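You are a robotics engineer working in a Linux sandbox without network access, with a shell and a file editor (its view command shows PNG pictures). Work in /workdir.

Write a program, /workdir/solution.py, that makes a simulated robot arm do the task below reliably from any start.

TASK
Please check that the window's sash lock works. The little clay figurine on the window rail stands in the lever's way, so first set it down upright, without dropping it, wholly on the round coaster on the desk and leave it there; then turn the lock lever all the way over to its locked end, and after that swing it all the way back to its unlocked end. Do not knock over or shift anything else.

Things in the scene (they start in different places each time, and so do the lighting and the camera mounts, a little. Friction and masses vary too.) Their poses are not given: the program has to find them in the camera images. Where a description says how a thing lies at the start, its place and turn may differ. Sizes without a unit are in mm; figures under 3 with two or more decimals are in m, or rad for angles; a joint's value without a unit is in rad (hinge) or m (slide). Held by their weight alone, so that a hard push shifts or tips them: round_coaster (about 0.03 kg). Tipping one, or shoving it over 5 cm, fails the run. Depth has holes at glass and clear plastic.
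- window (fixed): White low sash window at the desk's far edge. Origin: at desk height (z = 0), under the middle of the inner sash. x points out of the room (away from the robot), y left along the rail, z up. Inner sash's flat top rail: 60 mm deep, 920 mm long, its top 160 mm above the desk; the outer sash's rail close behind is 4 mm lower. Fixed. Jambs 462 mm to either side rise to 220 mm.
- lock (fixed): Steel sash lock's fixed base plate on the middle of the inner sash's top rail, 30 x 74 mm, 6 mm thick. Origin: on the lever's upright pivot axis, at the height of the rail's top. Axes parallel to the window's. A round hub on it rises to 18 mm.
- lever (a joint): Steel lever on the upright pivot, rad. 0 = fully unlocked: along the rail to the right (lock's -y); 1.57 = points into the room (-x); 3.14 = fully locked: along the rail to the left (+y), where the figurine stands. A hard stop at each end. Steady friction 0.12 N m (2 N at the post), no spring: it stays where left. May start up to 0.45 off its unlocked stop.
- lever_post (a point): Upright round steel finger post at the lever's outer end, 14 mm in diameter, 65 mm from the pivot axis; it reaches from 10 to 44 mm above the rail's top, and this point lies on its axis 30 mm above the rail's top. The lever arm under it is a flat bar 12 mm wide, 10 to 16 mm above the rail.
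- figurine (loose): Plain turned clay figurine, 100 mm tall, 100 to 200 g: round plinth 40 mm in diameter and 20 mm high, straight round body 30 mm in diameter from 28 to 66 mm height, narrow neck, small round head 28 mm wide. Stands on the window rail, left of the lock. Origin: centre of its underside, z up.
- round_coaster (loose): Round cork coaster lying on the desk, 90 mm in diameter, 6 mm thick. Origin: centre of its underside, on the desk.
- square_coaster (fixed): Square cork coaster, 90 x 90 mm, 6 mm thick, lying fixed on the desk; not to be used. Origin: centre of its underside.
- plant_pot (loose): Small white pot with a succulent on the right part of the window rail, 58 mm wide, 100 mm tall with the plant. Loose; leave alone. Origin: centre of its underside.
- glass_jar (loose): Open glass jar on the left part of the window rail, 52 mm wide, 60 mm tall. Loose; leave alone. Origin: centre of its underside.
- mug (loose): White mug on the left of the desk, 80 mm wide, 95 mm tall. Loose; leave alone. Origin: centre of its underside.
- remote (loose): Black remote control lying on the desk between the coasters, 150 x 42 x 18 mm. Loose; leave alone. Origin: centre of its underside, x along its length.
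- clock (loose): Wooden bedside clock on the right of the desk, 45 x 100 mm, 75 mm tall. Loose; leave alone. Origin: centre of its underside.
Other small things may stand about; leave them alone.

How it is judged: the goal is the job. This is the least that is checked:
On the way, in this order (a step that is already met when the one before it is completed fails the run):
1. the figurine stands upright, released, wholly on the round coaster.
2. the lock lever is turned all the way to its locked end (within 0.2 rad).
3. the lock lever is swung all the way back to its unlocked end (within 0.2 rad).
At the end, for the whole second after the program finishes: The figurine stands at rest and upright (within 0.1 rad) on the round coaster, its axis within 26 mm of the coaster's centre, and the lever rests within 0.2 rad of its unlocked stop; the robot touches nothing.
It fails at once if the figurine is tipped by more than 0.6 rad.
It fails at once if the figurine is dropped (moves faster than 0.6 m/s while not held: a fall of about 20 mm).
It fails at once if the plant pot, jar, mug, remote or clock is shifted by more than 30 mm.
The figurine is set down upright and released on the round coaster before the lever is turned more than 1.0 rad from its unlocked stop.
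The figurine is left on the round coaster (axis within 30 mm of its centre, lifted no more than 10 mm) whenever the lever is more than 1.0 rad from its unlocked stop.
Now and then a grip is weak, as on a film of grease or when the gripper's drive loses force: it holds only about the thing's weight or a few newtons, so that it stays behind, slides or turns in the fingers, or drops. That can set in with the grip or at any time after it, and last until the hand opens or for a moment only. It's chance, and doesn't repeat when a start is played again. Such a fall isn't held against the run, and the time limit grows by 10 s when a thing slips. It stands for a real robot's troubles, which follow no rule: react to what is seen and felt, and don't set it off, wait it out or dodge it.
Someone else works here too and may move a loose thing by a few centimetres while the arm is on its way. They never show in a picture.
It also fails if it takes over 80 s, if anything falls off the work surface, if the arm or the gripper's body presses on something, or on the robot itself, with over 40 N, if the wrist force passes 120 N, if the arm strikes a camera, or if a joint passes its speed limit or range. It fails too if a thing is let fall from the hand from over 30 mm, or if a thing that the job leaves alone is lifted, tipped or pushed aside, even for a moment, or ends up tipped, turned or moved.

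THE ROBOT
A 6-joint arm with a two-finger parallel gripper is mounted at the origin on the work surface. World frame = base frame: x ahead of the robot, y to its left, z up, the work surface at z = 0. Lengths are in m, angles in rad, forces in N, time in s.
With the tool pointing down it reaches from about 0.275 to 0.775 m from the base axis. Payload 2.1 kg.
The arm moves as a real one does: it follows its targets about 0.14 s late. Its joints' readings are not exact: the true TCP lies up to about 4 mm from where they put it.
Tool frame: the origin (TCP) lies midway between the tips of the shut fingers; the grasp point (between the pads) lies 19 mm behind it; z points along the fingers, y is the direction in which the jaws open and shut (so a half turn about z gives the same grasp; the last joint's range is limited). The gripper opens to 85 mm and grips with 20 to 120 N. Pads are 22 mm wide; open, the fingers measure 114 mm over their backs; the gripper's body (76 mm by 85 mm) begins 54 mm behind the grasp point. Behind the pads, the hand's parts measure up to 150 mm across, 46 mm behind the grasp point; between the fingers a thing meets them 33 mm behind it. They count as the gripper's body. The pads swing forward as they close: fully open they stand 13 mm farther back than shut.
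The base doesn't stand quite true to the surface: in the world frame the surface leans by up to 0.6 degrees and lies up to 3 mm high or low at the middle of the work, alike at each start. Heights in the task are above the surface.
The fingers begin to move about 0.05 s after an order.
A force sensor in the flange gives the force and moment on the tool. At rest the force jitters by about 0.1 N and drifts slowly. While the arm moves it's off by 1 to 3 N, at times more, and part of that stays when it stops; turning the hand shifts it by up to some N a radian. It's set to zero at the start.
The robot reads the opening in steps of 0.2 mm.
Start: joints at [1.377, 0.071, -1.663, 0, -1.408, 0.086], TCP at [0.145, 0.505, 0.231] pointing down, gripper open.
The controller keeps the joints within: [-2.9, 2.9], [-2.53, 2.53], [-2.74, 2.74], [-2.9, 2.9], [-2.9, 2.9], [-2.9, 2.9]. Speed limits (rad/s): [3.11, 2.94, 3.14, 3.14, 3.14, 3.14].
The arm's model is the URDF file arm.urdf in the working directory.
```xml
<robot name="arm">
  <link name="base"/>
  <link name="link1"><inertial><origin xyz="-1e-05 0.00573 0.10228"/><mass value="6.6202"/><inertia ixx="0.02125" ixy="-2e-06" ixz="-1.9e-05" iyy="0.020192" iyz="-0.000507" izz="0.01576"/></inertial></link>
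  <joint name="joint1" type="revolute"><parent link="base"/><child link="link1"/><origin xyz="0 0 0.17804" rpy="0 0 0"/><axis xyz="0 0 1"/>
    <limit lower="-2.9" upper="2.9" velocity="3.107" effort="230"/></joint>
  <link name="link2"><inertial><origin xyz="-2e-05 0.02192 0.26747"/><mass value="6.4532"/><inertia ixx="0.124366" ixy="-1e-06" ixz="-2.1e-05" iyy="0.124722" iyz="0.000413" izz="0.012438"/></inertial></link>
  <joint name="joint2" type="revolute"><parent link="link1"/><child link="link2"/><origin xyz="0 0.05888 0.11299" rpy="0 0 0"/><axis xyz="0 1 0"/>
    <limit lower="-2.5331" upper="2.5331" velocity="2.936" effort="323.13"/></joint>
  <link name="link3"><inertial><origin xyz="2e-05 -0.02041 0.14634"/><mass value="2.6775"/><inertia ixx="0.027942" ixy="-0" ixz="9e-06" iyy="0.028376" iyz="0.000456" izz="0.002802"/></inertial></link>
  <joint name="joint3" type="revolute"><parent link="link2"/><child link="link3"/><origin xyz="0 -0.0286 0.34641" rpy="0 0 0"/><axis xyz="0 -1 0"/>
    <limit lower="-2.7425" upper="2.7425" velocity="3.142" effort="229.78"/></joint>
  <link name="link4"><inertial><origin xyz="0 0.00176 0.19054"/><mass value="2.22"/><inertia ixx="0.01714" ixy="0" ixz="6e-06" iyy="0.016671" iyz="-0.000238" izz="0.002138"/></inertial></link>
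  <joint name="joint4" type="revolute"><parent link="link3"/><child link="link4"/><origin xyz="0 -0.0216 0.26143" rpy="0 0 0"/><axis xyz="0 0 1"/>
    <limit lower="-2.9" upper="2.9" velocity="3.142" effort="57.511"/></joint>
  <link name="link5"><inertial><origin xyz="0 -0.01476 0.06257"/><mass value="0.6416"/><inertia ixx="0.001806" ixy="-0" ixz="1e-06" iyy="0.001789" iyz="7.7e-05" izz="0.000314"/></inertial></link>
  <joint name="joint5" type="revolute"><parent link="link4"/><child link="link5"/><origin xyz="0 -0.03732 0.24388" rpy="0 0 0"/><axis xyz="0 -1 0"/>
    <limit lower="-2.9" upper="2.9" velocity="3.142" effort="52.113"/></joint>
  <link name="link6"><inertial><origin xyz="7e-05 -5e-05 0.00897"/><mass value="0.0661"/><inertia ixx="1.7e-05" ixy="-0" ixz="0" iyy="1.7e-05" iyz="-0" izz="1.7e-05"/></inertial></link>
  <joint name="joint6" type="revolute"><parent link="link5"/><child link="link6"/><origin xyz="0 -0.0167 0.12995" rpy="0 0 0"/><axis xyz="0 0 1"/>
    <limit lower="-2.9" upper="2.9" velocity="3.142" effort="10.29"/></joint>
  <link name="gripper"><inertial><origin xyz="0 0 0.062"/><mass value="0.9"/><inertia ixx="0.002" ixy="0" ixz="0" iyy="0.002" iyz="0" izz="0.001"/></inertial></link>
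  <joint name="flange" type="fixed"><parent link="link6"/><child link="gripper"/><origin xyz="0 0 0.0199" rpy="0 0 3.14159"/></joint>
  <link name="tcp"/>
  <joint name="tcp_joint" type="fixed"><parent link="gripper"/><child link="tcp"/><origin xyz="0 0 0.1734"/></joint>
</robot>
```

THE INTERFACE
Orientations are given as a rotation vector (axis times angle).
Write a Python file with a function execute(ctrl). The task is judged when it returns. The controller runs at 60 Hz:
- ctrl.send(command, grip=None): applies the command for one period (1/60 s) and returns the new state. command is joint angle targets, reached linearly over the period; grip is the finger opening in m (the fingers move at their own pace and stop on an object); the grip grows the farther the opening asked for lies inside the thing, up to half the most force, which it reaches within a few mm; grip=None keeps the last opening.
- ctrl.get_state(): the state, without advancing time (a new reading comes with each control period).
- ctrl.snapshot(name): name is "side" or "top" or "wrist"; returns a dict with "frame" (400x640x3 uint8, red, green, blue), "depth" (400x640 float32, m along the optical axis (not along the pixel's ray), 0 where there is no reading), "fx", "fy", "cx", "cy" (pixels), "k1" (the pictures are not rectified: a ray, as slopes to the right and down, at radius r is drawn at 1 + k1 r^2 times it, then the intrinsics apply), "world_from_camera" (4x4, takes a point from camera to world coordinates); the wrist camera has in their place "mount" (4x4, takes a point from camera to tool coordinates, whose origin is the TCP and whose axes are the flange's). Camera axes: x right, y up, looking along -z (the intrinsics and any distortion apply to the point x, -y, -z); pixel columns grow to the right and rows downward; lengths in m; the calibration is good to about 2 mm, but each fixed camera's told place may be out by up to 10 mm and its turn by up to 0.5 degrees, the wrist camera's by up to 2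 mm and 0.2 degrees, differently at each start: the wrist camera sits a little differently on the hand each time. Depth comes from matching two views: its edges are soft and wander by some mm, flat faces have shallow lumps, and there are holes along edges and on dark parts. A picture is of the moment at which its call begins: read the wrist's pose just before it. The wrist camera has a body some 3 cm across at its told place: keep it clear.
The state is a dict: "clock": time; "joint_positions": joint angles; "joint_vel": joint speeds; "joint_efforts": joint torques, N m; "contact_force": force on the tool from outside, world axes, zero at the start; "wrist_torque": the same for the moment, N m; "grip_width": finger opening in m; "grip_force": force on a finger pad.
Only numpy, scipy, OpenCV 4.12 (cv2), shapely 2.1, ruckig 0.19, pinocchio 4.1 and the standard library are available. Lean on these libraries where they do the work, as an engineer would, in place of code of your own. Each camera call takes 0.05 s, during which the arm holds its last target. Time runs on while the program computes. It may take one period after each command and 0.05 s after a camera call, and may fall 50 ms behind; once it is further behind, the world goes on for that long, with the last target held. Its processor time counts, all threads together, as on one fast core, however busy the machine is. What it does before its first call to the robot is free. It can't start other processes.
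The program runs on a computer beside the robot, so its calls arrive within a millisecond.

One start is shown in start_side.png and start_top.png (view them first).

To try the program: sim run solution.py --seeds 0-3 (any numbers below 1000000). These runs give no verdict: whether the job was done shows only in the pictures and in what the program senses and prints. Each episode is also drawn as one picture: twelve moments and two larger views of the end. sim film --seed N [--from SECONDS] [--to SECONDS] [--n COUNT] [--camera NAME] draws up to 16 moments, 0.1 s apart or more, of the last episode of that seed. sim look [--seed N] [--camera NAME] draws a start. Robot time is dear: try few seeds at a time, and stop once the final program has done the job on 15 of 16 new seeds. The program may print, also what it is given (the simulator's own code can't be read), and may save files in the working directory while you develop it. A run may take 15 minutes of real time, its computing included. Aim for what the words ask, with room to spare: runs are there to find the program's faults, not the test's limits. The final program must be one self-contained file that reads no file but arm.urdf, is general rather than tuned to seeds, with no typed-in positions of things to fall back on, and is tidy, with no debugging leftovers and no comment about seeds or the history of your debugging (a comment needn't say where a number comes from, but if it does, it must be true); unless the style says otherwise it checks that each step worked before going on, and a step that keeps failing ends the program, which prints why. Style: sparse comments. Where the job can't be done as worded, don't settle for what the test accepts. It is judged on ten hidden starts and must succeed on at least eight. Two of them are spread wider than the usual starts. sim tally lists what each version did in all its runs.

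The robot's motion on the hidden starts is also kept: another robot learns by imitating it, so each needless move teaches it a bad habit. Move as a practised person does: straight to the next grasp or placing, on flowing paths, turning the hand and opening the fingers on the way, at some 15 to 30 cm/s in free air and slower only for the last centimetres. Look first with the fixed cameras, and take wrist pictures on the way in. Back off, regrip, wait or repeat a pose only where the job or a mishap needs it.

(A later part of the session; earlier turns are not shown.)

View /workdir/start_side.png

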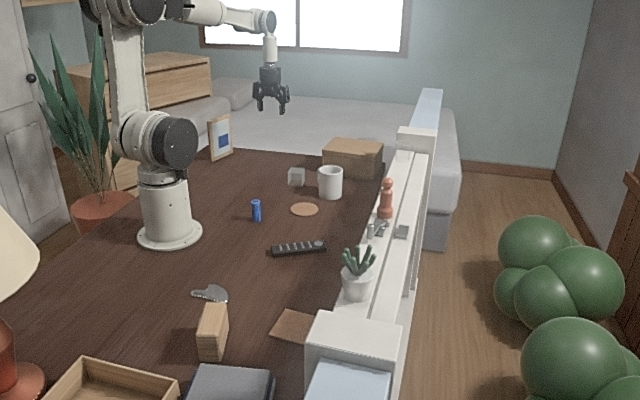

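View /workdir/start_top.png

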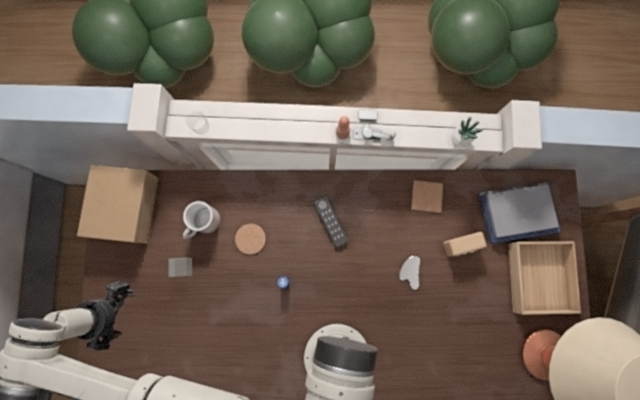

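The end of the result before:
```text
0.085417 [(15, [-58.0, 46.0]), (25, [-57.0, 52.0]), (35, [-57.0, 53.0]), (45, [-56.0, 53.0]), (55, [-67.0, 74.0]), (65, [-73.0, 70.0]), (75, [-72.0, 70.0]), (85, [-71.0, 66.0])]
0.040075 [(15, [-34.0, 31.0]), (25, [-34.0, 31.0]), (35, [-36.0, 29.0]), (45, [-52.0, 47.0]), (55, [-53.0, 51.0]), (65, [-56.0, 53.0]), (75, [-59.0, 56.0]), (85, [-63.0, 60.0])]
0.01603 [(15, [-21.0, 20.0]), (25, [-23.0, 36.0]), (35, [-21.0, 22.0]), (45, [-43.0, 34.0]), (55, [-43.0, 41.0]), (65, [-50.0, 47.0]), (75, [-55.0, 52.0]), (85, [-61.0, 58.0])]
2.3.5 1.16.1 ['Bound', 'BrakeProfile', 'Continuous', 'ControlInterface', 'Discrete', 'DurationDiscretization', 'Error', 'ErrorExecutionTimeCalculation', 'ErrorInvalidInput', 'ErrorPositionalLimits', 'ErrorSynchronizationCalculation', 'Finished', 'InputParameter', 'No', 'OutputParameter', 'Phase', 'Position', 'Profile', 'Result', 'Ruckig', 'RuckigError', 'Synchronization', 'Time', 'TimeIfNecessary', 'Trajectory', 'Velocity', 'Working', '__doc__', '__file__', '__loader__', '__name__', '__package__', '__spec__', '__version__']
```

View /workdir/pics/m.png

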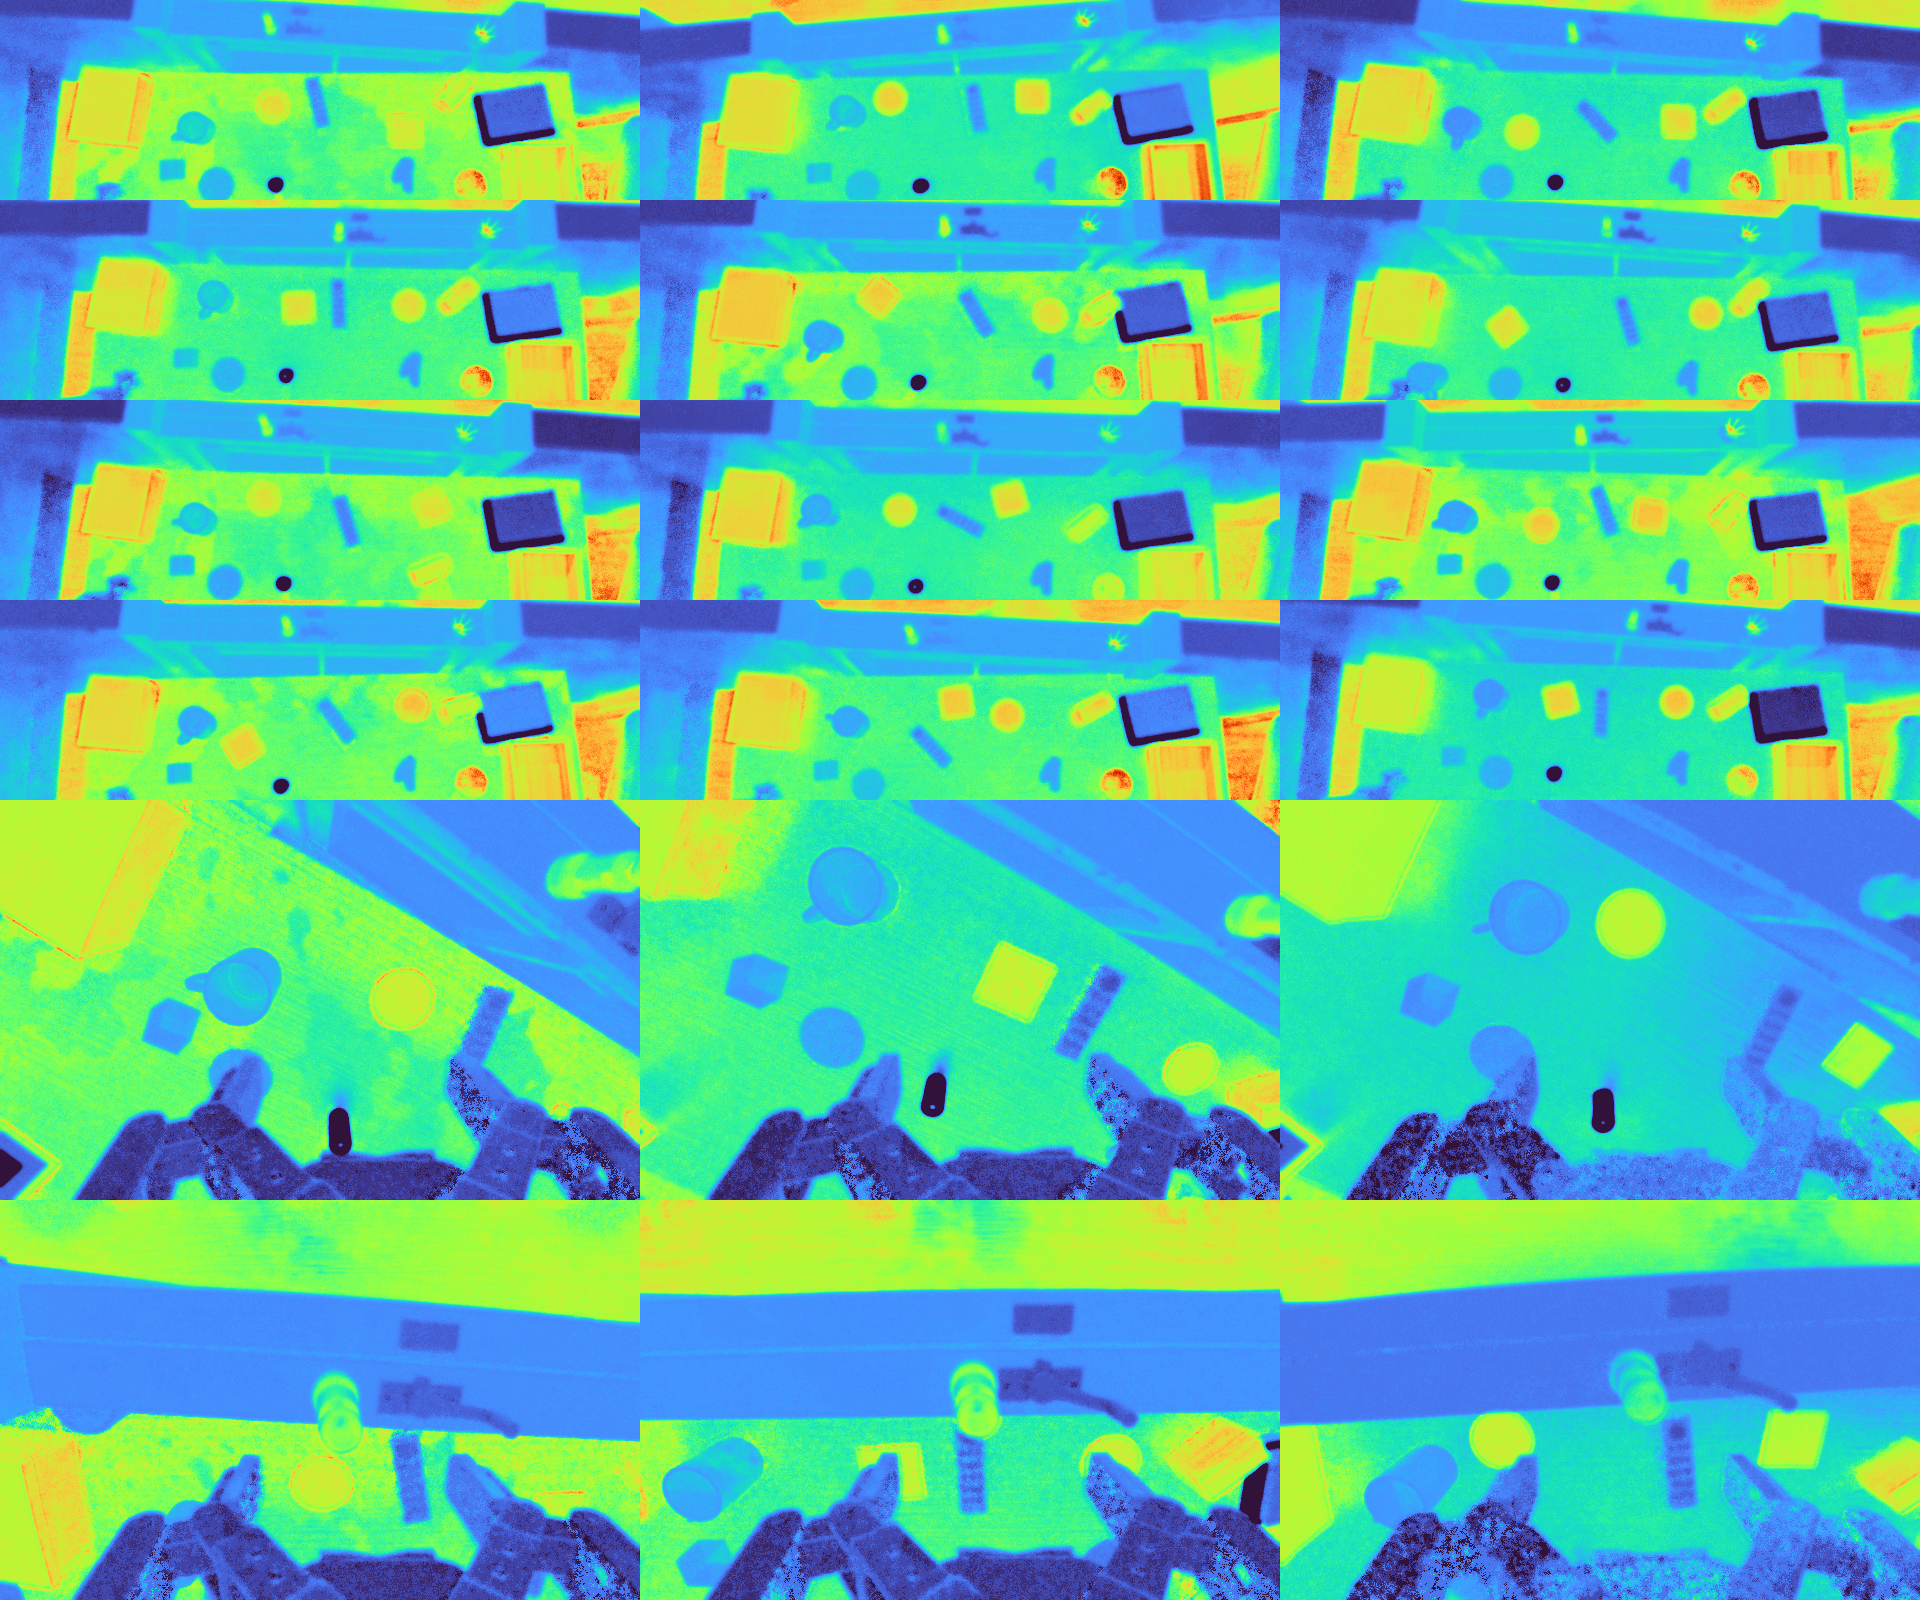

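```bash
cd /workdir; cat > solution.py <<'E'
"""Moves the figurine from the window rail to the round coaster, then locks and unlocks the sash."""
from collections import namedtuple

import cv2
import numpy as np
import pinocchio as pin
import ruckig
from scipy import ndimage, optimize, stats

cv2.setNumThreads(1)

DT = 1 / 60
CAMERA_TIME = 0.05
UP = np.array([0.0, 0.0, 1.0])

RAIL_HEIGHT, RAIL_DEPTH, GLASS_HEIGHT = 0.160, 0.060, 0.060
HUB_HEIGHT, POST_HEIGHT, LEVER_LENGTH = 0.018, 0.044, 0.065
COASTER_RADIUS, COASTER_HEIGHT = 0.045, 0.006
FIGURINE_HEIGHT, BODY_WIDTH, PLINTH_RADIUS = 0.100, 0.030, 0.020

GRASP_HEIGHT = 0.052  # fingertips above the figurine's underside
POST_GRASP_HEIGHT = 0.023  # fingertips above the rail, clear of the lever's bar
OPEN_FOR_FIGURINE, OPEN_TO_RELEASE = 0.066, 0.052
OPEN_FOR_POST, AROUND_POST = 0.034, 0.0155
ATTEMPTS = 4

Figurine = namedtuple("Figurine", "base axis")
Lock = namedtuple("Lock", "pivot angle")


class StepFailed(Exception):
    pass


def wrap(angle):
    return (angle + np.pi) % (2 * np.pi) - np.pi


def heading(angle):
    return np.array([np.cos(angle), np.sin(angle), 0.0])


def flat_distance(a, b):
    return float(np.hypot(a[0] - b[0], a[1] - b[1]))


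def disc(radius):
    return cv2.getStructuringElement(cv2.MORPH_ELLIPSE, (2 * radius + 1, 2 * radius + 1))


def grow(mask, radius):
    return cv2.dilate(mask.astype(np.uint8), disc(radius)) > 0


# ---------------------------------------------------------------- perception

class View:
    """A colour and depth picture with the world point of each pixel."""
    _rays = {}

    def __init__(self, shot, tool=None):
        self.tool = tool
        self.pose = shot["world_from_camera"] if tool is None else tool @ shot["mount"]
        self.lens = tuple(float(shot[k]) for k in ("fx", "fy", "cx", "cy", "k1"))
        self.frame, self.depth = shot["frame"], shot["depth"]
        self.valid = self.depth > 0
        if self.lens not in self._rays:
            self._rays[self.lens] = self._undistort()
        self.rays = self._rays[self.lens]
        self.points = cv2.transform(self.rays * self.depth[..., None], self.pose[:3])

    def _undistort(self):
        fx, fy, cx, cy, k1 = self.lens
        rows, cols = np.indices(self.depth.shape, np.float32)
        x, y = (cols - cx) / fx, (rows - cy) / fy
        r2, scale = x * x + y * y, 1.0
        for _ in range(5):
            scale = 1 / (1 + k1 * r2 * scale ** 2)
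        return np.dstack([x * scale, -y * scale, -np.ones_like(x)])

    def plan(self, centre, half, step):
        """Resamples the picture on the level plane through centre: xy, colour and height seen."""
        fx, fy, cx, cy, k1 = self.lens
        offsets = [np.arange(-h, h + step / 2, step) for h in np.broadcast_to(half, 2)]
        grid = np.stack(np.meshgrid(*offsets, [0.0], indexing="ij"), -1)[:, :, 0] + centre
        local = cv2.transform(grid.astype(np.float32), np.linalg.inv(self.pose)[:3])
        ahead = np.maximum(-local[..., 2], 1e-3)
        x, y = local[..., 0] / ahead, -local[..., 1] / ahead
        scale = 1 + k1 * np.minimum(x * x + y * y, 3)
        cols, rows = fx * x * scale + cx, fy * y * scale + cy
        colour = cv2.remap(self.frame, cols, rows, cv2.INTER_LINEAR)
        heights = cv2.medianBlur(np.where(self.valid, self.points[..., 2], np.float32(-9)), 3)
        heights = cv2.remap(heights, cols, rows, cv2.INTER_NEAREST, borderValue=-9)
        return grid[..., :2], colour, np.where(heights > -9, heights, np.nan)


class Rail:
    """The inner sash's top rail: its turn, and the place of its front edge."""

    def __init__(self, view):
        points = view.points[::2, ::2][view.valid[::2, ::2]]
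        level = (abs(points[:, 2] - RAIL_HEIGHT) < 0.02) & (points[:, 0] > 0.3)
        points = points[level & (abs(points[:, 1]) < 0.3)]
        if len(points) < 500:
            raise StepFailed("the window rail is not in sight")
        self.height = float(np.median(points[:, 2]))
        points = points[abs(points[:, 2] - self.height) < 0.01]
        front, edges, _ = stats.binned_statistic(points[:, 1], points[:, 0], "min", bins=30)
        seen = np.isfinite(front)
        slope, self.offset = stats.theilslopes(front[seen], (edges[1:] + edges[:-1])[seen] / 2)[:2]
        self.yaw = -np.arctan(slope)

    def carries(self, points):
        behind_edge = (points[..., :2] - [self.offset, 0]) @ heading(self.yaw)[:2]
        return abs(behind_edge - RAIL_DEPTH / 2) < RAIL_DEPTH


def outline_distance_map(step=0.0005, margin=0.04):
    """Returns the signed distance to the figurine's outline as a function of radius and height."""
    h, r = np.meshgrid(np.arange(-margin, FIGURINE_HEIGHT + margin, step),
                       np.arange(0, 2 * margin, step), indexing="ij")
    trunk = np.interp(h, [0, 0.020, 0.028, 0.066, 0.073, 0.086],
                      [0.020, 0.020, 0.015, 0.015, 0.008, 0.008], left=-1, right=-1)
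    inside = (r <= trunk) | (np.hypot(r, h - 0.086) <= 0.014)
    table = step * (ndimage.distance_transform_edt(~inside) - ndimage.distance_transform_edt(inside))
    return lambda radius, height: ndimage.map_coordinates(
        table, [(height + margin) / step, radius / step], order=1, mode="nearest")


OUTLINE_DISTANCE = outline_distance_map()


def clay_mask(view):
    hsv = cv2.cvtColor(view.frame, cv2.COLOR_RGB2HSV)
    red = cv2.inRange(hsv, (0, 60, 45), (11, 255, 255)) | cv2.inRange(hsv, (176, 60, 45), (180, 255, 255))
    return (red > 0) & view.valid


def spot_figurine(view, rail):
    """Rough place of the figurine on the rail, from a fixed camera."""
    rise = view.points[..., 2] - rail.height
    mask = clay_mask(view) & (rise > 0.01) & (rise < 0.12) & rail.carries(view.points)
    count, labels, boxes, _ = cv2.connectedComponentsWithStats(mask.astype(np.uint8))
    if count < 2 or boxes[1:, cv2.CC_STAT_AREA].max() < 20:
        return None
    points = view.points[labels == 1 + boxes[1:, cv2.CC_STAT_AREA].argmax()]
    return Figurine(np.r_[np.median(points[:, :2], axis=0), rail.height], UP)


def fit_figurine(points, guess):
    """Fits the turned outline to surface points; returns the figurine and the share that fits."""
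    points = points[::len(points) // 350 + 1].astype(float)
    across = np.linalg.svd(guess.axis[None])[2][1:]
    middle = guess.base + guess.axis * FIGURINE_HEIGHT / 2

    def posed(x):
        axis = guess.axis + 20 * x[3:] @ across
        axis /= np.linalg.norm(axis)
        return Figurine(middle + x[:3] - axis * FIGURINE_HEIGHT / 2, axis)

    def misfit(x):
        base, axis = posed(x / 1000)
        height = (points - base) @ axis
        radius = np.linalg.norm(points - base - np.outer(height, axis), axis=1)
        return 1000 * OUTLINE_DISTANCE(radius, height)

    x = np.zeros(5)
    for scale in (3.0, 0.8):
        fit = optimize.least_squares(misfit, x, loss="cauchy", f_scale=scale, max_nfev=12, xtol=1e-2)
        x = fit.x
    return posed(x / 1000), float(np.mean(abs(fit.fun) < 2))


def find_figurine(view, guess, reach=0.07):
    """The roughly upright figurine within reach of the guess in a wrist picture, or None."""
    offset = view.points - guess.base.astype(np.float32)
    mask = clay_mask(view) & (offset[..., 2] > 0.012) & (offset[..., 2] < 0.13)
    mask &= offset[..., 0] ** 2 + offset[..., 1] ** 2 < (reach + PLINTH_RADIUS) ** 2
    mask &= cv2.morphologyEx(view.depth, cv2.MORPH_GRADIENT, disc(1)) < 0.012
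    points = view.points[~grow(~mask, 1)]
    if len(points) < 120:
        return None
    start = Figurine(np.r_[np.median(points[:, :2], axis=0), guess.base[2]], UP)
    figurine, share = fit_figurine(points, start)
    return figurine if share > 0.7 else None


def find_coaster(view, centre, half):
    """Centre of the round coaster's top: a flat cork disc whose visible rim fits its radius."""
    step = 0.002
    for _ in range(2):
        xy, colour, heights = view.plan(centre, half, step)
        desk = heights[abs(heights - centre[2]) < 0.025]
        if len(desk) < 500:
            return None
        level = np.median(desk) + COASTER_HEIGHT
        if abs(level - centre[2]) < 0.004:
            break
        centre = np.r_[centre[:2], level]
    flat = ~grow(~(abs(heights - level) < 0.018), 2)
    warmth = cv2.GaussianBlur(colour[..., 0].astype(np.float32) - colour[..., 2], (0, 0), 1)
    slope = np.stack(np.gradient(np.log(np.maximum(warmth, 20))))
    slope *= flat / np.maximum(np.hypot(*slope), 0.05)

    size = int(COASTER_RADIUS / step) + 3
    offsets = np.mgrid[-size:size + 1, -size:size + 1] * step
    radius = np.hypot(*offsets)
    ring = np.maximum(0, 1 - abs(radius - COASTER_RADIUS) / step)
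    ring /= ring.sum()
    face = (radius < COASTER_RADIUS - 0.005) * 1.0

    def spread(image, kernel):
        return cv2.filter2D(image.astype(np.float32), -1, kernel, borderType=cv2.BORDER_CONSTANT)

    visible = spread(flat, ring)
    rim = -sum(spread(slope[i], ring * offsets[i] / COASTER_RADIUS) for i in (0, 1))
    corky = flat & (warmth > 0.2 * colour[..., 0]) & (colour[..., 1] > colour[..., 2])
    cork = spread(corky, face) / np.maximum(spread(flat, face), 1)
    score = np.where((rim > 0.75 * visible) & (visible > 0.3) & (cork > 0.85), rim, 0)
    if not score.any():
        return None
    weights = np.maximum(score - 0.9 * score.max(), 0)
    weights *= np.linalg.norm(xy - xy.reshape(-1, 2)[score.argmax()], axis=2) < 0.01
    middle = np.tensordot(weights, xy, 2) / weights.sum()
    top = flat & (np.linalg.norm(xy - middle, axis=2) < COASTER_RADIUS - 0.004)
    return np.r_[middle, np.median(heights[top])]


def lever_angle(view, pivot, rail):
    """The lever's angle from the direction of its flat bar, or None."""
    xy, _, heights = view.plan(pivot + UP * 0.016, 0.055, 0.001)
    offset = xy - pivot[:2]
    radius = np.linalg.norm(offset, axis=2)
    bar = (abs(heights - pivot[2] - 0.0165) < 0.0035) & (radius > 0.029) & (radius < 0.052)
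    if bar.sum() < 60:
        return None
    angles = np.pi / 2 - wrap(np.arctan2(offset[bar][:, 1], offset[bar][:, 0]) - rail.yaw - np.pi)
    near = abs(angles[::4, None] - angles) < 0.25
    angles = angles[near[near.sum(1).argmax()]]
    return float(np.median(angles)) if len(angles) >= 60 else None


def post_direction(rail, angle):
    return rail.yaw - np.pi / 2 - angle


def find_lock(view, near, half, rail):
    """Pivot (on the rail's top) and lever angle from a wrist picture, or None."""
    step = 0.001
    xy, colour, heights = view.plan(near + UP * HUB_HEIGHT, half, step)
    top = heights[abs(heights - near[2]) < 0.015]
    if len(top) < 2000:
        return None
    rise = heights - np.percentile(top, 60)
    steel = colour[..., 0].astype(int) - colour[..., 2] < 35
    raised = ((abs(rise - HUB_HEIGHT) < 0.005) & steel).astype(np.uint8)
    raised = np.pad(cv2.morphologyEx(raised, cv2.MORPH_CLOSE, disc(1))[1:-1, 1:-1], 1)
    depth = cv2.distanceTransform(raised, cv2.DIST_L2, cv2.DIST_MASK_PRECISE) * step
    if not 0.010 < depth.max() < 0.017:
        return None
    hub = xy[depth > depth.max() - 0.0015].mean(0)
    on_hub = np.linalg.norm(xy - hub, axis=2) < 0.008
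    pivot = np.r_[hub, np.nanmedian(heights[on_hub]) - HUB_HEIGHT]
    angle = lever_angle(view, pivot, rail)
    if angle is None:
        return None
    post = pivot + LEVER_LENGTH * heading(post_direction(rail, angle)) + UP * POST_HEIGHT
    xy, _, heights = view.plan(post, 0.016, step)
    post_top = xy[abs(heights - post[2]) < 0.006]
    if len(post_top) > 100:
        offset = post_top.mean(0) - hub
        if abs(np.linalg.norm(offset) - LEVER_LENGTH) > 0.004:
            return None
        angle += wrap(post_direction(rail, angle) - np.arctan2(offset[1], offset[0]))
    return Lock(pivot, angle)


class Terrain:
    """Height map of the scene, and the heights at which the hand clears it."""
    CELL, CORNER, SHAPE = 0.008, np.array([-0.1, -0.8]), (125, 200)
    MARGIN = 0.012
    # Discs that cover the hand: x and y in the tool frame, and their height above the fingertips.
    DISC_RADIUS = 0.020
    HAND = np.array([[0, 0, 0], [0, 0.024, 0], [0, -0.024, 0], [0, 0.045, 0.038], [0, -0.045, 0.038],
                     [0.022, 0.026, 0.07], [0.022, -0.026, 0.07], [-0.022, 0.026, 0.07],
                     [-0.022, -0.026, 0.07], [0.05, -0.007, 0.12], [0.073, -0.014, 0.12]])

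    def __init__(self, view, rail, hand):
        self.heights = np.zeros(self.SHAPE, np.float32)
        robot = (view.points[..., 2] > 0.3) | (np.linalg.norm(view.points[..., :2] - hand[:2], axis=2) < 0.13)
        self._enter(view.points[view.valid & ~grow(robot & view.valid, 5)])
        # Glass gives no depth: a wide hole on the rail is taken for a jar.
        rays = view.rays[~grow(view.valid, 2)] @ view.pose[:3, :3].T
        holes = view.pose[:3, 3] + rays * (rail.height + GLASS_HEIGHT / 2 - view.pose[2, 3]) / rays[:, 2:]
        self.glass = np.full(self.SHAPE, GLASS_HEIGHT, np.float32)
        holes = holes[rail.carries(holes) & rail.carries(holes - RAIL_DEPTH * 0.6 * heading(rail.yaw))]
        self.glass[self._cells(holes)] = rail.height + GLASS_HEIGHT
        self._widen()

    def _cells(self, points):
        index = ((points[..., :2] - self.CORNER) / self.CELL).astype(int)
        return np.clip(index[..., 0], 0, self.SHAPE[0] - 1), np.clip(index[..., 1], 0, self.SHAPE[1] - 1)

    def _enter(self, points):
        points = points[points[:, 2] > -0.03]
        seen = np.full(self.SHAPE, -1, np.float32)
        np.maximum.at(seen, self._cells(points), points[:, 2])
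        self.heights = np.where(seen > -1, seen, self.heights)

    def _widen(self):
        radius = round((self.DISC_RADIUS + self.MARGIN) / self.CELL)
        self.widened = cv2.dilate(np.maximum(self.heights, self.glass), disc(radius))

    def update(self, view, hang=0.0):
        """Takes in a wrist picture, leaving out the hand and what hangs from it."""
        points, valid = view.points[::2, ::2], view.valid[::2, ::2]
        local = cv2.transform(points, np.linalg.inv(view.tool)[:3])
        hand = (abs(local[..., 0]) < 0.06) & (abs(local[..., 1]) < 0.09) & (local[..., 2] < 0.005)
        if hang:
            hand |= (np.hypot(local[..., 0], local[..., 1]) < 0.04) & (local[..., 2] < hang + 0.005)
        smeared = cv2.morphologyEx(view.depth[::2, ::2], cv2.MORPH_GRADIENT, disc(1)) > 0.04
        self._enter(points[valid & ~smeared & ~grow(hand & valid, 3)])
        self._widen()

    def mark_figurine(self, base, present):
        row, col = self._cells(base)
        radius, height = (2, base[2] + FIGURINE_HEIGHT) if present else (5, base[2])
        cv2.circle(self.heights, (int(col), int(row)), radius, float(height), -1)
        self._widen()

    def _discs(self, poses):
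        cos, sin = np.cos(poses[:, 2:]), np.sin(poses[:, 2:])
        x, y = self.HAND[:, 0], self.HAND[:, 1]
        return poses[:, None, :2] + np.stack([cos * x + sin * y, sin * x - cos * y], -1)

    def floor(self, poses, hang):
        """Lowest safe fingertip height for each row (x, y, yaw)."""
        needed = self.widened[self._cells(self._discs(poses))] - self.HAND[:, 2]
        return np.maximum(needed.max(1), needed[:, 0] + hang) + self.MARGIN

    def roomy_yaw(self, tip, wanted):
        """The yaw nearest the wanted one that leaves the hand's upper parts room at tip."""
        yaws = np.arange(-1.6, 1.61, 0.1)
        cells = self._cells(self._discs(np.c_[np.tile(tip[:2], (len(yaws), 1)), yaws]))
        heights = np.maximum(self.heights, self.glass)
        room = np.full(len(yaws), 0.03)
        for k in np.flatnonzero(self.HAND[:, 2]):
            free = (heights < tip[2] + self.HAND[k, 2] - self.MARGIN).astype(np.uint8)
            gap = cv2.distanceTransform(free, cv2.DIST_L2, 5) * self.CELL - self.DISC_RADIUS
            room = np.minimum(room, gap[cells][:, k])
        return yaws[np.argmax(room - 0.004 * abs(yaws - wanted))]


# -------------------------------------------------------------------- motion

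class Path:
    """A jerk-limited trajectory and the time elapsed on it."""

    def __init__(self, state, target, speed, acceleration, end_speed=0.0):
        count = len(target)
        request = ruckig.InputParameter(count)
        request.current_position, request.current_velocity, request.current_acceleration = state
        request.target_position, request.target_velocity = list(target), [end_speed] * count
        request.max_velocity, request.max_acceleration = list(speed), list(acceleration)
        request.max_jerk = [6 * a for a in acceleration]
        request.synchronization = ruckig.Synchronization.Phase
        self.trajectory, self.time = ruckig.Trajectory(count), 0.0
        ruckig.Ruckig(count).calculate(request, self.trajectory)

    @classmethod
    def resting(cls, position):
        zero, one = [0.0] * len(position), [1.0] * len(position)
        return cls((list(position), zero, zero), position, one, one)

    def state(self):
        return self.trajectory.at_time(self.time)

    def at(self, ahead=0.0):
        return np.array(self.trajectory.at_time(self.time + ahead)[0])

    @property
    def remaining(self):
        return max(self.trajectory.duration - self.time, 0.0)


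class Arm:
    """Moves the downward-pointing hand along a level path (x, y, yaw) and a vertical one."""
    SPEED, CLIMB_SPEED, TURN_SPEED = 0.26, 0.2, 1.3

    def __init__(self, ctrl):
        self.ctrl = ctrl
        self.model = pin.buildModelFromUrdf("arm.urdf")
        self.data = self.model.createData()
        self.tcp = self.model.getFrameId("tcp")
        self.state = ctrl.get_state()
        self.joints = np.array(self.state["joint_positions"])
        self.grip = None
        self.forces = [np.array(self.state["contact_force"])] * 40
        tool = self.tool()
        self.hold(np.r_[tool[:3, 3], np.arctan2(tool[1, 0], tool[0, 0])])

    def tool(self, joints=None):
        joints = self.state["joint_positions"] if joints is None else joints
        pin.framesForwardKinematics(self.model, self.data, np.asarray(joints))
        return self.data.oMf[self.tcp].homogeneous.copy()

    @property
    def tip(self):
        return self.tool()[:3, 3]

    def target(self, ahead=0.0):
        x, y, yaw = self.level.at(ahead)
        return np.array([x, y, self.vertical.at(ahead)[0], yaw])

    def hold(self, pose):
        self.level, self.vertical = Path.resting(pose[[0, 1, 3]]), Path.resting(pose[2:3])

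    def level_path(self, goal):
        way = abs(goal[:2] - self.level.at()[:2])
        share = np.maximum(way / max(np.linalg.norm(way), 1e-6), 0.5)
        return Path(self.level.state(), goal[[0, 1, 3]], [*self.SPEED * share, self.TURN_SPEED], [0.6, 0.6, 3.5])

    def vertical_path(self, height, creep=0.0):
        return Path(self.vertical.state(), [height], [self.CLIMB_SPEED], [0.6], -creep)

    def send(self, pose):
        cos, sin = np.cos(pose[3]), np.sin(pose[3])
        rotation = np.array([[cos, sin, 0], [sin, -cos, 0], [0, 0, -1]])
        joints = self.joints
        for _ in range(3):
            tool = self.tool(joints)
            error = np.r_[pose[:3] - tool[:3, 3], pin.log3(rotation @ tool[:3, :3].T)]
            jacobian = pin.computeFrameJacobian(self.model, self.data, joints, self.tcp, pin.LOCAL_WORLD_ALIGNED)
            joints = joints + np.linalg.solve(jacobian, error)
        if np.any(abs(joints) > self.model.upperPositionLimit - 0.03) or abs(joints - self.joints).max() > 0.15:
            raise StepFailed(f"the pose {pose.round(3)} is out of reach")
        self.joints = joints
        self.state = self.ctrl.send(joints, self.grip)
        self.forces = self.forces[1:] + [np.array(self.state["contact_force"])]

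    def step(self, duration=DT):
        self.level.time += duration
        self.vertical.time += duration
        self.send(self.target())

    def look(self):
        """Wrist picture; the target skips ahead around the camera's pause to keep the arm's pace."""
        self.step(DT + CAMERA_TIME / 2)
        tool = self.tool()
        view = View(self.ctrl.snapshot("wrist"), tool)
        self.level.time += CAMERA_TIME / 2
        self.vertical.time += CAMERA_TIME / 2
        return view

    def force_rise(self):
        """Change of the force against about half a second ago, which cancels the sensor's drift."""
        return np.mean(self.forces[-2:], axis=0) - np.median(self.forces[:25], axis=0)

    def move_fingers(self, opening):
        self.grip = opening
        widths = []
        while len(widths) < 60 and (len(widths) < 8 or abs(widths[-1] - widths[-4]) > 3e-4):
            self.step()
            widths.append(self.state["grip_width"])
        return widths[-1]


class Trip:
    """Up, across and down to a goal (x, y, z, yaw), each part begun as early as the terrain allows."""
    STEEPNESS, SLACK = 7.0, 0.003

    def __init__(self, arm, terrain, goal, hang=0.0, lift=0.0, creep=0.0):
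        self.arm, self.terrain, self.hang, self.creep = arm, terrain, hang, creep
        self.start = arm.target()
        self.least_cruise = self.start[2] + lift
        self.crossing = self.descending = False
        self.aim(goal)

    def aim(self, goal):
        arm, self.goal = self.arm, np.array(goal)
        level, vertical = arm.level_path(self.goal), arm.vertical_path(self.goal[2], self.creep)
        if self.descending and self._clear(level, vertical):
            arm.level, arm.vertical = level, vertical
            return
        here = arm.target()
        if self.descending:
            self.start, self.least_cruise = here, here[2]
        poses = np.array([level.at(t) for t in np.linspace(0, level.remaining, 40)])
        arm.vertical = arm.vertical_path(max(self._floor(poses).max() + 0.003, self.goal[2], self.least_cruise))
        if self.crossing and not self.descending:
            arm.level = level
        elif self.crossing:
            arm.level, self.crossing = arm.level_path(here), False
        self.descending = False

    def _floor(self, poses):
        """The terrain's floor, opened by a steep funnel at either end."""
        floor = self.terrain.floor(poses, self.hang)
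        for end in (self.start, self.goal):
            away = np.linalg.norm(poses[:, :2] - end[:2], axis=1) + 0.02 * abs(poses[:, 2] - end[3])
            floor = np.minimum(floor, end[2] + self.STEEPNESS * np.maximum(away - self.SLACK, 0))
        return floor

    def _clear(self, level, vertical):
        times = np.linspace(0, level.remaining, 30)
        heights = np.array([vertical.at(t)[0] for t in times])
        return bool(np.all(heights > self._floor(np.array([level.at(t) for t in times])) - 0.002))

    def step(self, may_cross=True):
        arm = self.arm
        if not self.crossing and may_cross:
            level = arm.level_path(self.goal)
            if self._clear(level, arm.vertical) or not arm.vertical.remaining:
                arm.level, self.crossing = level, True
        if self.crossing and not self.descending:
            vertical = arm.vertical_path(self.goal[2], self.creep)
            if self._clear(arm.level, vertical) or not arm.level.remaining:
                arm.vertical, self.descending = vertical, True
        arm.step()

    @property
    def distance(self):
        return flat_distance(self.arm.tip, self.goal)

    @property
    def height(self):
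        return self.arm.tip[2] - self.goal[2]

    @property
    def arrived(self):
        return self.descending and self.distance < 0.002 and abs(self.height) < 0.002

    def due(self, marks):
        """Whether the hand has passed the next of the marks (distance, height), which is struck off."""
        passed = [m for m in marks if self.distance < m[0] and self.height < m[1]]
        marks[:] = [m for m in marks if m not in passed]
        return bool(passed)


# ---------------------------------------------------------------------- task

class Job:
    def __init__(self, ctrl):
        self.ctrl, self.arm = ctrl, Arm(ctrl)
        top = View(ctrl.snapshot("top"))
        self.rail = Rail(top)
        self.terrain = Terrain(top, self.rail, self.arm.tip)
        self.lock = None
        self.figurine, self.coaster = spot_figurine(top, self.rail), self.spot_coaster(top)
        if self.figurine is None or self.coaster is None:
            side = View(ctrl.snapshot("side"))
            self.figurine = self.figurine or spot_figurine(side, self.rail)
            self.coaster = self.spot_coaster(side) if self.coaster is None else self.coaster
        if self.figurine is None or self.coaster is None:
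            raise StepFailed("the fixed cameras do not show both the figurine and the round coaster")
        self.terrain.mark_figurine(self.figurine.base, True)

    def spot_coaster(self, view):
        depth = self.rail.offset - 0.15
        centre = np.array([self.rail.offset - depth / 2, 0, self.rail.height - RAIL_HEIGHT + COASTER_HEIGHT])
        return find_coaster(view, centre, (depth / 2, 0.55))

    def track_coaster(self, view):
        coaster = find_coaster(view, self.coaster, 0.13)
        if coaster is not None:
            self.coaster = coaster
        return coaster is not None

    def grasp_pose(self, yaw):
        base, axis = self.figurine
        return np.r_[base + axis * GRASP_HEIGHT, yaw]

    def grasp_figurine(self):
        arm, yaw = self.arm, self.rail.yaw
        trip = Trip(arm, self.terrain, self.grasp_pose(yaw))
        marks, views = [(0.14, 1), (0.05, 1), (0.02, 0.06), (0.01, 0.025)], []
        while not trip.arrived:
            trip.step()
            if trip.due(marks):
                view = arm.look()
                figurine = find_figurine(view, self.figurine)
                if figurine:
                    self.figurine = figurine
                    views.append(view)
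                    arm.grip = OPEN_FOR_FIGURINE
                    self.terrain.update(view)
                    trip.aim(self.grasp_pose(yaw))
        if not views:
            raise StepFailed("the wrist camera does not find the figurine")
        arm.grip = 0.0
        for view in views[::-1]:
            arm.step()
            beside = self.figurine.base + 0.08 * heading(self.rail.yaw - np.pi / 2)
            self.lock = self.lock or find_lock(view, beside, (0.05, 0.09), self.rail)
        return abs(arm.move_fingers(0.0) - BODY_WIDTH) < 0.004

    def carry_figurine(self):
        arm = self.arm
        start = arm.tip
        hang = start[2] - self.figurine.base[2]
        self.terrain.mark_figurine(self.figurine.base, False)
        yaw = self.terrain.roomy_yaw(self.coaster + UP * hang, 0.7)
        goal = lambda: np.r_[self.coaster + UP * (hang + 0.004), yaw]
        trip = Trip(arm, self.terrain, goal(), hang, lift=0.04, creep=0.014)
        marks = [(0.1, 1), (0.03, 0.13), (0.02, 0.08), (0.02, 0.04)]
        while not (trip.descending and trip.height < 0.04 and arm.force_rise()[2] > 4):
            trip.step(arm.tip[2] > start[2] + 0.015)
            if trip.height < -0.015:
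                raise StepFailed("no touch")
            if trip.due(marks):
                view = arm.look()
                seen = self.track_coaster(view)
                held = find_figurine(view, Figurine(view.tool[:3, 3] - UP * hang, UP), 0.02)
                print('carry', seen, self.coaster.round(4), hang, held and ((held.base - view.tool[:3, 3]).round(4), held.axis.round(3)))
                self.terrain.update(view, hang)
                trip.aim(goal())
        print('touch', trip.height - -0.004, yaw)
        arm.hold(np.r_[arm.target()[:2], arm.tip[2], yaw])
        arm.move_fingers(OPEN_TO_RELEASE)
        self.figurine = Figurine(self.coaster, UP)
        self.terrain.mark_figurine(self.figurine.base, True)

    def post_pose(self, angle):
        direction = post_direction(self.rail, angle)
        post = self.lock.pivot + LEVER_LENGTH * heading(direction) + UP * POST_GRASP_HEIGHT
        return np.r_[post, direction + np.pi]

    def reach_post(self):
        arm = self.arm
        trip = Trip(arm, self.terrain, self.post_pose(self.lock.angle))
        marks = [(0.05, 1), (0.012, 0.045)]
        while not trip.arrived:
            trip.step()
            if trip.distance < 0.1:
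                arm.grip = OPEN_FOR_POST
            if trip.due(marks):
                lock = find_lock(arm.look(), self.lock.pivot, 0.04, self.rail)
                print('lock', self.lock, lock)
                self.lock = lock or self.lock
                trip.aim(self.post_pose(self.lock.angle))
        arm.move_fingers(AROUND_POST)

    def swing(self, start, end):
        arm, sense = self.arm, np.sign(end - start)
        path = Path(([start], [0.0], [0.0]), [end - sense * 0.06], [1.7], [3.0], sense * 0.2)
        while True:
            path.time += DT
            arm.send(self.post_pose(path.at()[0]))
            offset = arm.tip - self.lock.pivot
            angle = np.pi / 2 - wrap(np.arctan2(offset[1], offset[0]) - self.rail.yaw - np.pi)
            resistance = -sense * arm.force_rise() @ heading(post_direction(self.rail, angle) - np.pi / 2)
            if (sense * (end - angle) < 0.15 and resistance > 5) or resistance > 20 or sense * (angle - end) > 0.15:
                break
        arm.hold(self.post_pose(angle))
        print('swing', angle, resistance, lever_angle(arm.look(), self.lock.pivot, self.rail))
        return angle

    def run(self):
        arm = self.arm
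        print(self.rail.__dict__, self.figurine, self.coaster)
        print(self.grasp_figurine(), self.figurine, self.lock)
        self.carry_figurine()
        self.reach_post()
        self.swing(self.swing(self.lock.angle, np.pi), 0)
        arm.move_fingers(OPEN_FOR_POST)
        arm.vertical = arm.vertical_path(arm.tip[2] + 0.06)
        while arm.vertical.remaining:
            arm.step()
        print(find_lock(arm.look(), self.lock.pivot, 0.04, self.rail))


def execute(ctrl):
    try:
        Job(ctrl).run()
    except StepFailed as reason:
        print(f"Stopped: {reason}")
E
cat > dev/t1.py <<'E'
import sys;sys.path.insert(0,'.')
from solution import *
import pickle,glob,time
np.set_printoptions(precision=4,suppress=True)
def tm(f,*a):
    t=time.process_time();r=f(*a);return r,'%dms'%((time.process_time()-t)*1000)
class J: pass
for f in sorted(glob.glob('data/g*')):
    d=pickle.load(open(f,'rb'));v=View(d['top']);s=View(d['side']);r=Rail(v);j=J();j.rail=r
    T,t=tm(Terrain,v,r,np.array([.145,.505,.23]))
    print(round(r.yaw,3),round(r.offset,3),spot_figurine(v,r).base,getattr(spot_figurine(s,r),'base',None),tm(Job.spot_coaster,j,v),Job.spot_coaster(j,s),t)
cv2.imwrite('pics/m.png',cv2.resize(cv2.applyColorMap(np.clip(np.maximum(T.heights,T.glass)[::-1,::-1]/.3*255,0,255).astype('u1'),cv2.COLORMAP_TURBO),None,fx=6,fy=6,interpolation=0))
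for f in sorted(glob.glob('data/e_*')):
    s,log,shots=pickle.load(open(f,'rb'));v=View(s);r=Rail(v);j.rail=r;g=spot_figurine(v,r);c=Job.spot_coaster(j,v);print(f,g.base,c)
    for tag,T,st,w in shots:
        v,t=tm(View,w,T)
        fg,t1=tm(find_figurine,v,g);l,t2=tm(find_lock,v,g.base+[0,-.08,0],(.05,.09),r)
        print(tag,t,fg and np.r_[fg.base,fg.axis[:2]],t1,l and np.r_[l.pivot,l.angle,lever_angle(v,l.pivot,r)],t2,*tm(find_coaster,v,c,.13))
E
OMP_NUM_THREADS=1 python3 dev/t1.py
```

View /workdir/pics/m.png

```text
-0.071 0.595 [0.6272 0.1528 0.1647] [0.6279 0.1433 0.1647] (array([0.4465, 0.1688, 0.015 ]), '98ms') [0.4377 0.1668 0.0096] 60ms
0.064 0.575 [0.5903 0.085  0.1604] [0.6144 0.0678 0.1604] (array([0.4665, 0.2602, 0.0117]), '74ms') [ 0.4789  0.2462 -0.0007] 36ms
-0.061 0.581 [0.6052 0.103  0.1649] [0.6155 0.0968 0.1649] (array([0.3674, 0.2606, 0.0156]), '78ms') [0.3661 0.257  0.0076] 37ms
0.01 0.562 [0.5865 0.0016 0.1656] [0.6014 0.0029 0.1656] (array([ 0.4309, -0.2169,  0.0127]), '75ms') [ 0.4354 -0.205  -0.002 ] 38ms
-0.032 0.591 [0.6131 0.0663 0.1502] [0.6189 0.0544 0.1502] (array([ 0.4028, -0.2435, -0.0071]), '80ms') [ 0.4053 -0.2474  0.0107] 37ms
-0.065 0.588 [0.6136 0.0261 0.1566] [0.6285 0.0145 0.1566] (array([ 0.4235, -0.2694,  0.0038]), '72ms') [ 0.4298 -0.2782  0.0056] 45ms
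-0.034 0.581 [0.6107 0.1935 0.1624] [0.6179 0.1953 0.1624] (array([0.459 , 0.2234, 0.0093]), '49ms') None 26ms
-0.002 0.578 [0.6    0.0703 0.1618] [0.6198 0.0703 0.1618] (array([0.4312, 0.206 , 0.0075]), '66ms') [0.4407 0.2182 0.01  ] 32ms
0.046 0.578 [0.5897 0.0708 0.1597] [0.5994 0.0573 0.1597] (array([0.3793, 0.1885, 0.0093]), '61ms') [0.3778 0.1837 0.0082] 32ms
-0.05 0.607 [0.6346 0.1159 0.1616] [0.628  0.1067 0.1616] (array([ 0.4521, -0.245 ,  0.0089]), '64ms') [ 0.4398 -0.2483  0.0052] 35ms
-0.067 0.555 [0.5908 0.1734 0.1573] [0.612  0.1595 0.1573] (array([ 0.4067, -0.0911,  0.0044]), '57ms') [ 0.4194 -0.0996  0.0184] 38ms
-0.054 0.598 [ 0.6154 -0.058   0.1584] [ 0.6263 -0.0636  0.1584] (array([ 0.4351, -0.2081,  0.0036]), '49ms') [ 0.4368 -0.2031  0.0136] 28ms
data/e_102.pkl [0.6052 0.103  0.1649] [0.3674 0.2606 0.0156]
mov 7ms None 45ms None 3ms [0.3592 0.2572 0.0093] 17ms
mov 2ms [ 0.6051  0.104   0.1642 -0.0061 -0.0125] 28ms [0.6034 0.0369 0.1631 0.2842 0.2793] 9ms [0.36   0.2573 0.0089] 17ms
a 2ms [ 0.6039  0.1042  0.1642  0.0058 -0.0074] 27ms [0.6042 0.0359 0.1633 0.2701 0.2793] 8ms None 15ms
b 2ms [ 0.6042  0.1043  0.1641 -0.0029 -0.0103] 29ms [0.6044 0.037  0.1633 0.2725 0.2917] 9ms None 14ms
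mov 2ms [0.6036 0.1039 0.1643 0.0077 0.0012] 29ms [0.6032 0.0362 0.1634 0.2552 0.2612] 9ms None 14ms
c 2ms [ 0.6046  0.1055  0.1641  0.0002 -0.0133] 28ms [0.6044 0.034  0.1631 0.2815 0.3082] 8ms [0.3624 0.2576 0.0084] 16ms
d 2ms None 6ms [0.604  0.0341 0.1631 0.2699 0.3007] 8ms None 14ms
e 2ms [ 0.6046  0.1056  0.1645 -0.0019 -0.0121] 28ms [0.6042 0.0348 0.1632 0.2648 0.2883] 8ms [0.3584 0.2577 0.0085] 17ms
data/e_152.pkl [0.6272 0.1528 0.1647] [0.4465 0.1688 0.015 ]
mov 2ms [ 0.6282  0.1577  0.1655 -0.0176 -0.0189] 29ms None 6ms [0.4403 0.171  0.0123] 15ms
mov 2ms [ 0.6278  0.1576  0.1663 -0.0035 -0.0218] 26ms [0.6232 0.0843 0.1657 0.1584 0.158 ] 8ms [0.4417 0.1698 0.013 ] 14ms
a 2ms [ 0.6269  0.1571  0.1672 -0.0005 -0.015 ] 26ms [0.6246 0.0838 0.1665 0.1554 0.166 ] 9ms [0.4419 0.1692 0.0133] 15ms
b 2ms [ 0.627   0.156   0.1667  0.0027 -0.0048] 25ms [0.6236 0.0835 0.1659 0.1297 0.1388] 8ms [0.441  0.1697 0.0127] 14ms
mov 2ms [ 0.6271  0.1574  0.1672 -0.0052 -0.0215] 26ms [0.6236 0.0829 0.1662 0.1225 0.1504] 9ms [0.441  0.1691 0.0128] 14ms
c 2ms [ 0.6275  0.1572  0.1673 -0.0067 -0.0167] 26ms [0.6231 0.0814 0.1666 0.11   0.1395] 8ms [0.4385 0.1648 0.0138] 14ms
d 2ms None 6ms [0.6232 0.0805 0.166  0.1314 0.1478] 8ms [0.4436 0.1663 0.0117] 15ms
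e 2ms [ 0.6272  0.1573  0.1672  0.0014 -0.0161] 25ms [0.6234 0.0814 0.1667 0.1215 0.136 ] 8ms [0.4399 0.1668 0.0133] 14ms
data/e_2.pkl [0.5865 0.0016 0.1656] [ 0.4309 -0.2169  0.0127]
mov 1ms None 23ms None 1ms [ 0.4303 -0.2086  0.0053] 12ms
mov 1ms [ 0.5956  0.0075  0.1641 -0.0022  0.0003] 21ms None 2ms [ 0.432  -0.2083  0.0062] 12ms
a 1ms [ 0.5944  0.0079  0.1644  0.0023 -0.002 ] 19ms [ 0.5956 -0.0498  0.1634  0.3088  0.3107] 7ms [ 0.4314 -0.2089  0.0066] 12ms
b 1ms [ 0.5948  0.008   0.1646 -0.001  -0.011 ] 17ms [ 0.5962 -0.0486  0.1637  0.3017  0.3315] 7ms [ 0.4316 -0.2075  0.0067] 12ms
mov 1ms [ 0.595   0.0091  0.1648 -0.0068 -0.0234] 18ms [ 0.596  -0.0494  0.1636  0.2917  0.3143] 7ms [ 0.4299 -0.2102  0.0072] 13ms
c 2ms [ 0.5949  0.0091  0.1649 -0.0007 -0.0093] 28ms [ 0.5958 -0.0515  0.1639  0.2947  0.324 ] 9ms [ 0.43   -0.2093  0.0073] 17ms
d 2ms None 7ms None 3ms [ 0.4315 -0.21    0.0072] 17ms
e 2ms [ 0.5947  0.009   0.1649  0.0026 -0.0068] 26ms [ 0.5965 -0.0508  0.1641  0.3072  0.3483] 9ms [ 0.4312 -0.2081  0.0069] 17ms
data/e_86.pkl [0.5903 0.085  0.1604] [0.4665 0.2602 0.0117]
mov 2ms None 36ms None 3ms [0.4749 0.2495 0.0132] 16ms
mov 2ms [ 0.6094  0.0767  0.1656 -0.0247  0.0014] 31ms None 3ms [0.4755 0.2492 0.0135] 16ms
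a 2ms [ 0.6089  0.0767  0.1659 -0.0146 -0.0043] 31ms [0.6124 0.0204 0.1655 0.3734 0.3734] 9ms [0.4752 0.2489 0.0135] 16ms
b 2ms [ 0.6087  0.0772  0.1654 -0.0061 -0.0123] 32ms None 9ms [0.472  0.2481 0.0131] 15ms
mov 2ms [ 0.6079  0.0768  0.1656  0.0045 -0.0078] 29ms [0.6114 0.0202 0.1653 0.3631 0.3667] 9ms [0.4743 0.2494 0.0132] 16ms
c 2ms [ 0.6093  0.0772  0.1656 -0.0106 -0.0132] 33ms [0.6108 0.0199 0.1656 0.3463 0.3399] 9ms [0.474  0.2483 0.0133] 16ms
d 2ms None 8ms None 3ms None 12ms
e 2ms [ 0.6093  0.0771  0.1661 -0.0157 -0.0139] 29ms [0.6114 0.0199 0.1657 0.3548 0.3616] 9ms [0.4723 0.2483 0.0133] 16ms
```

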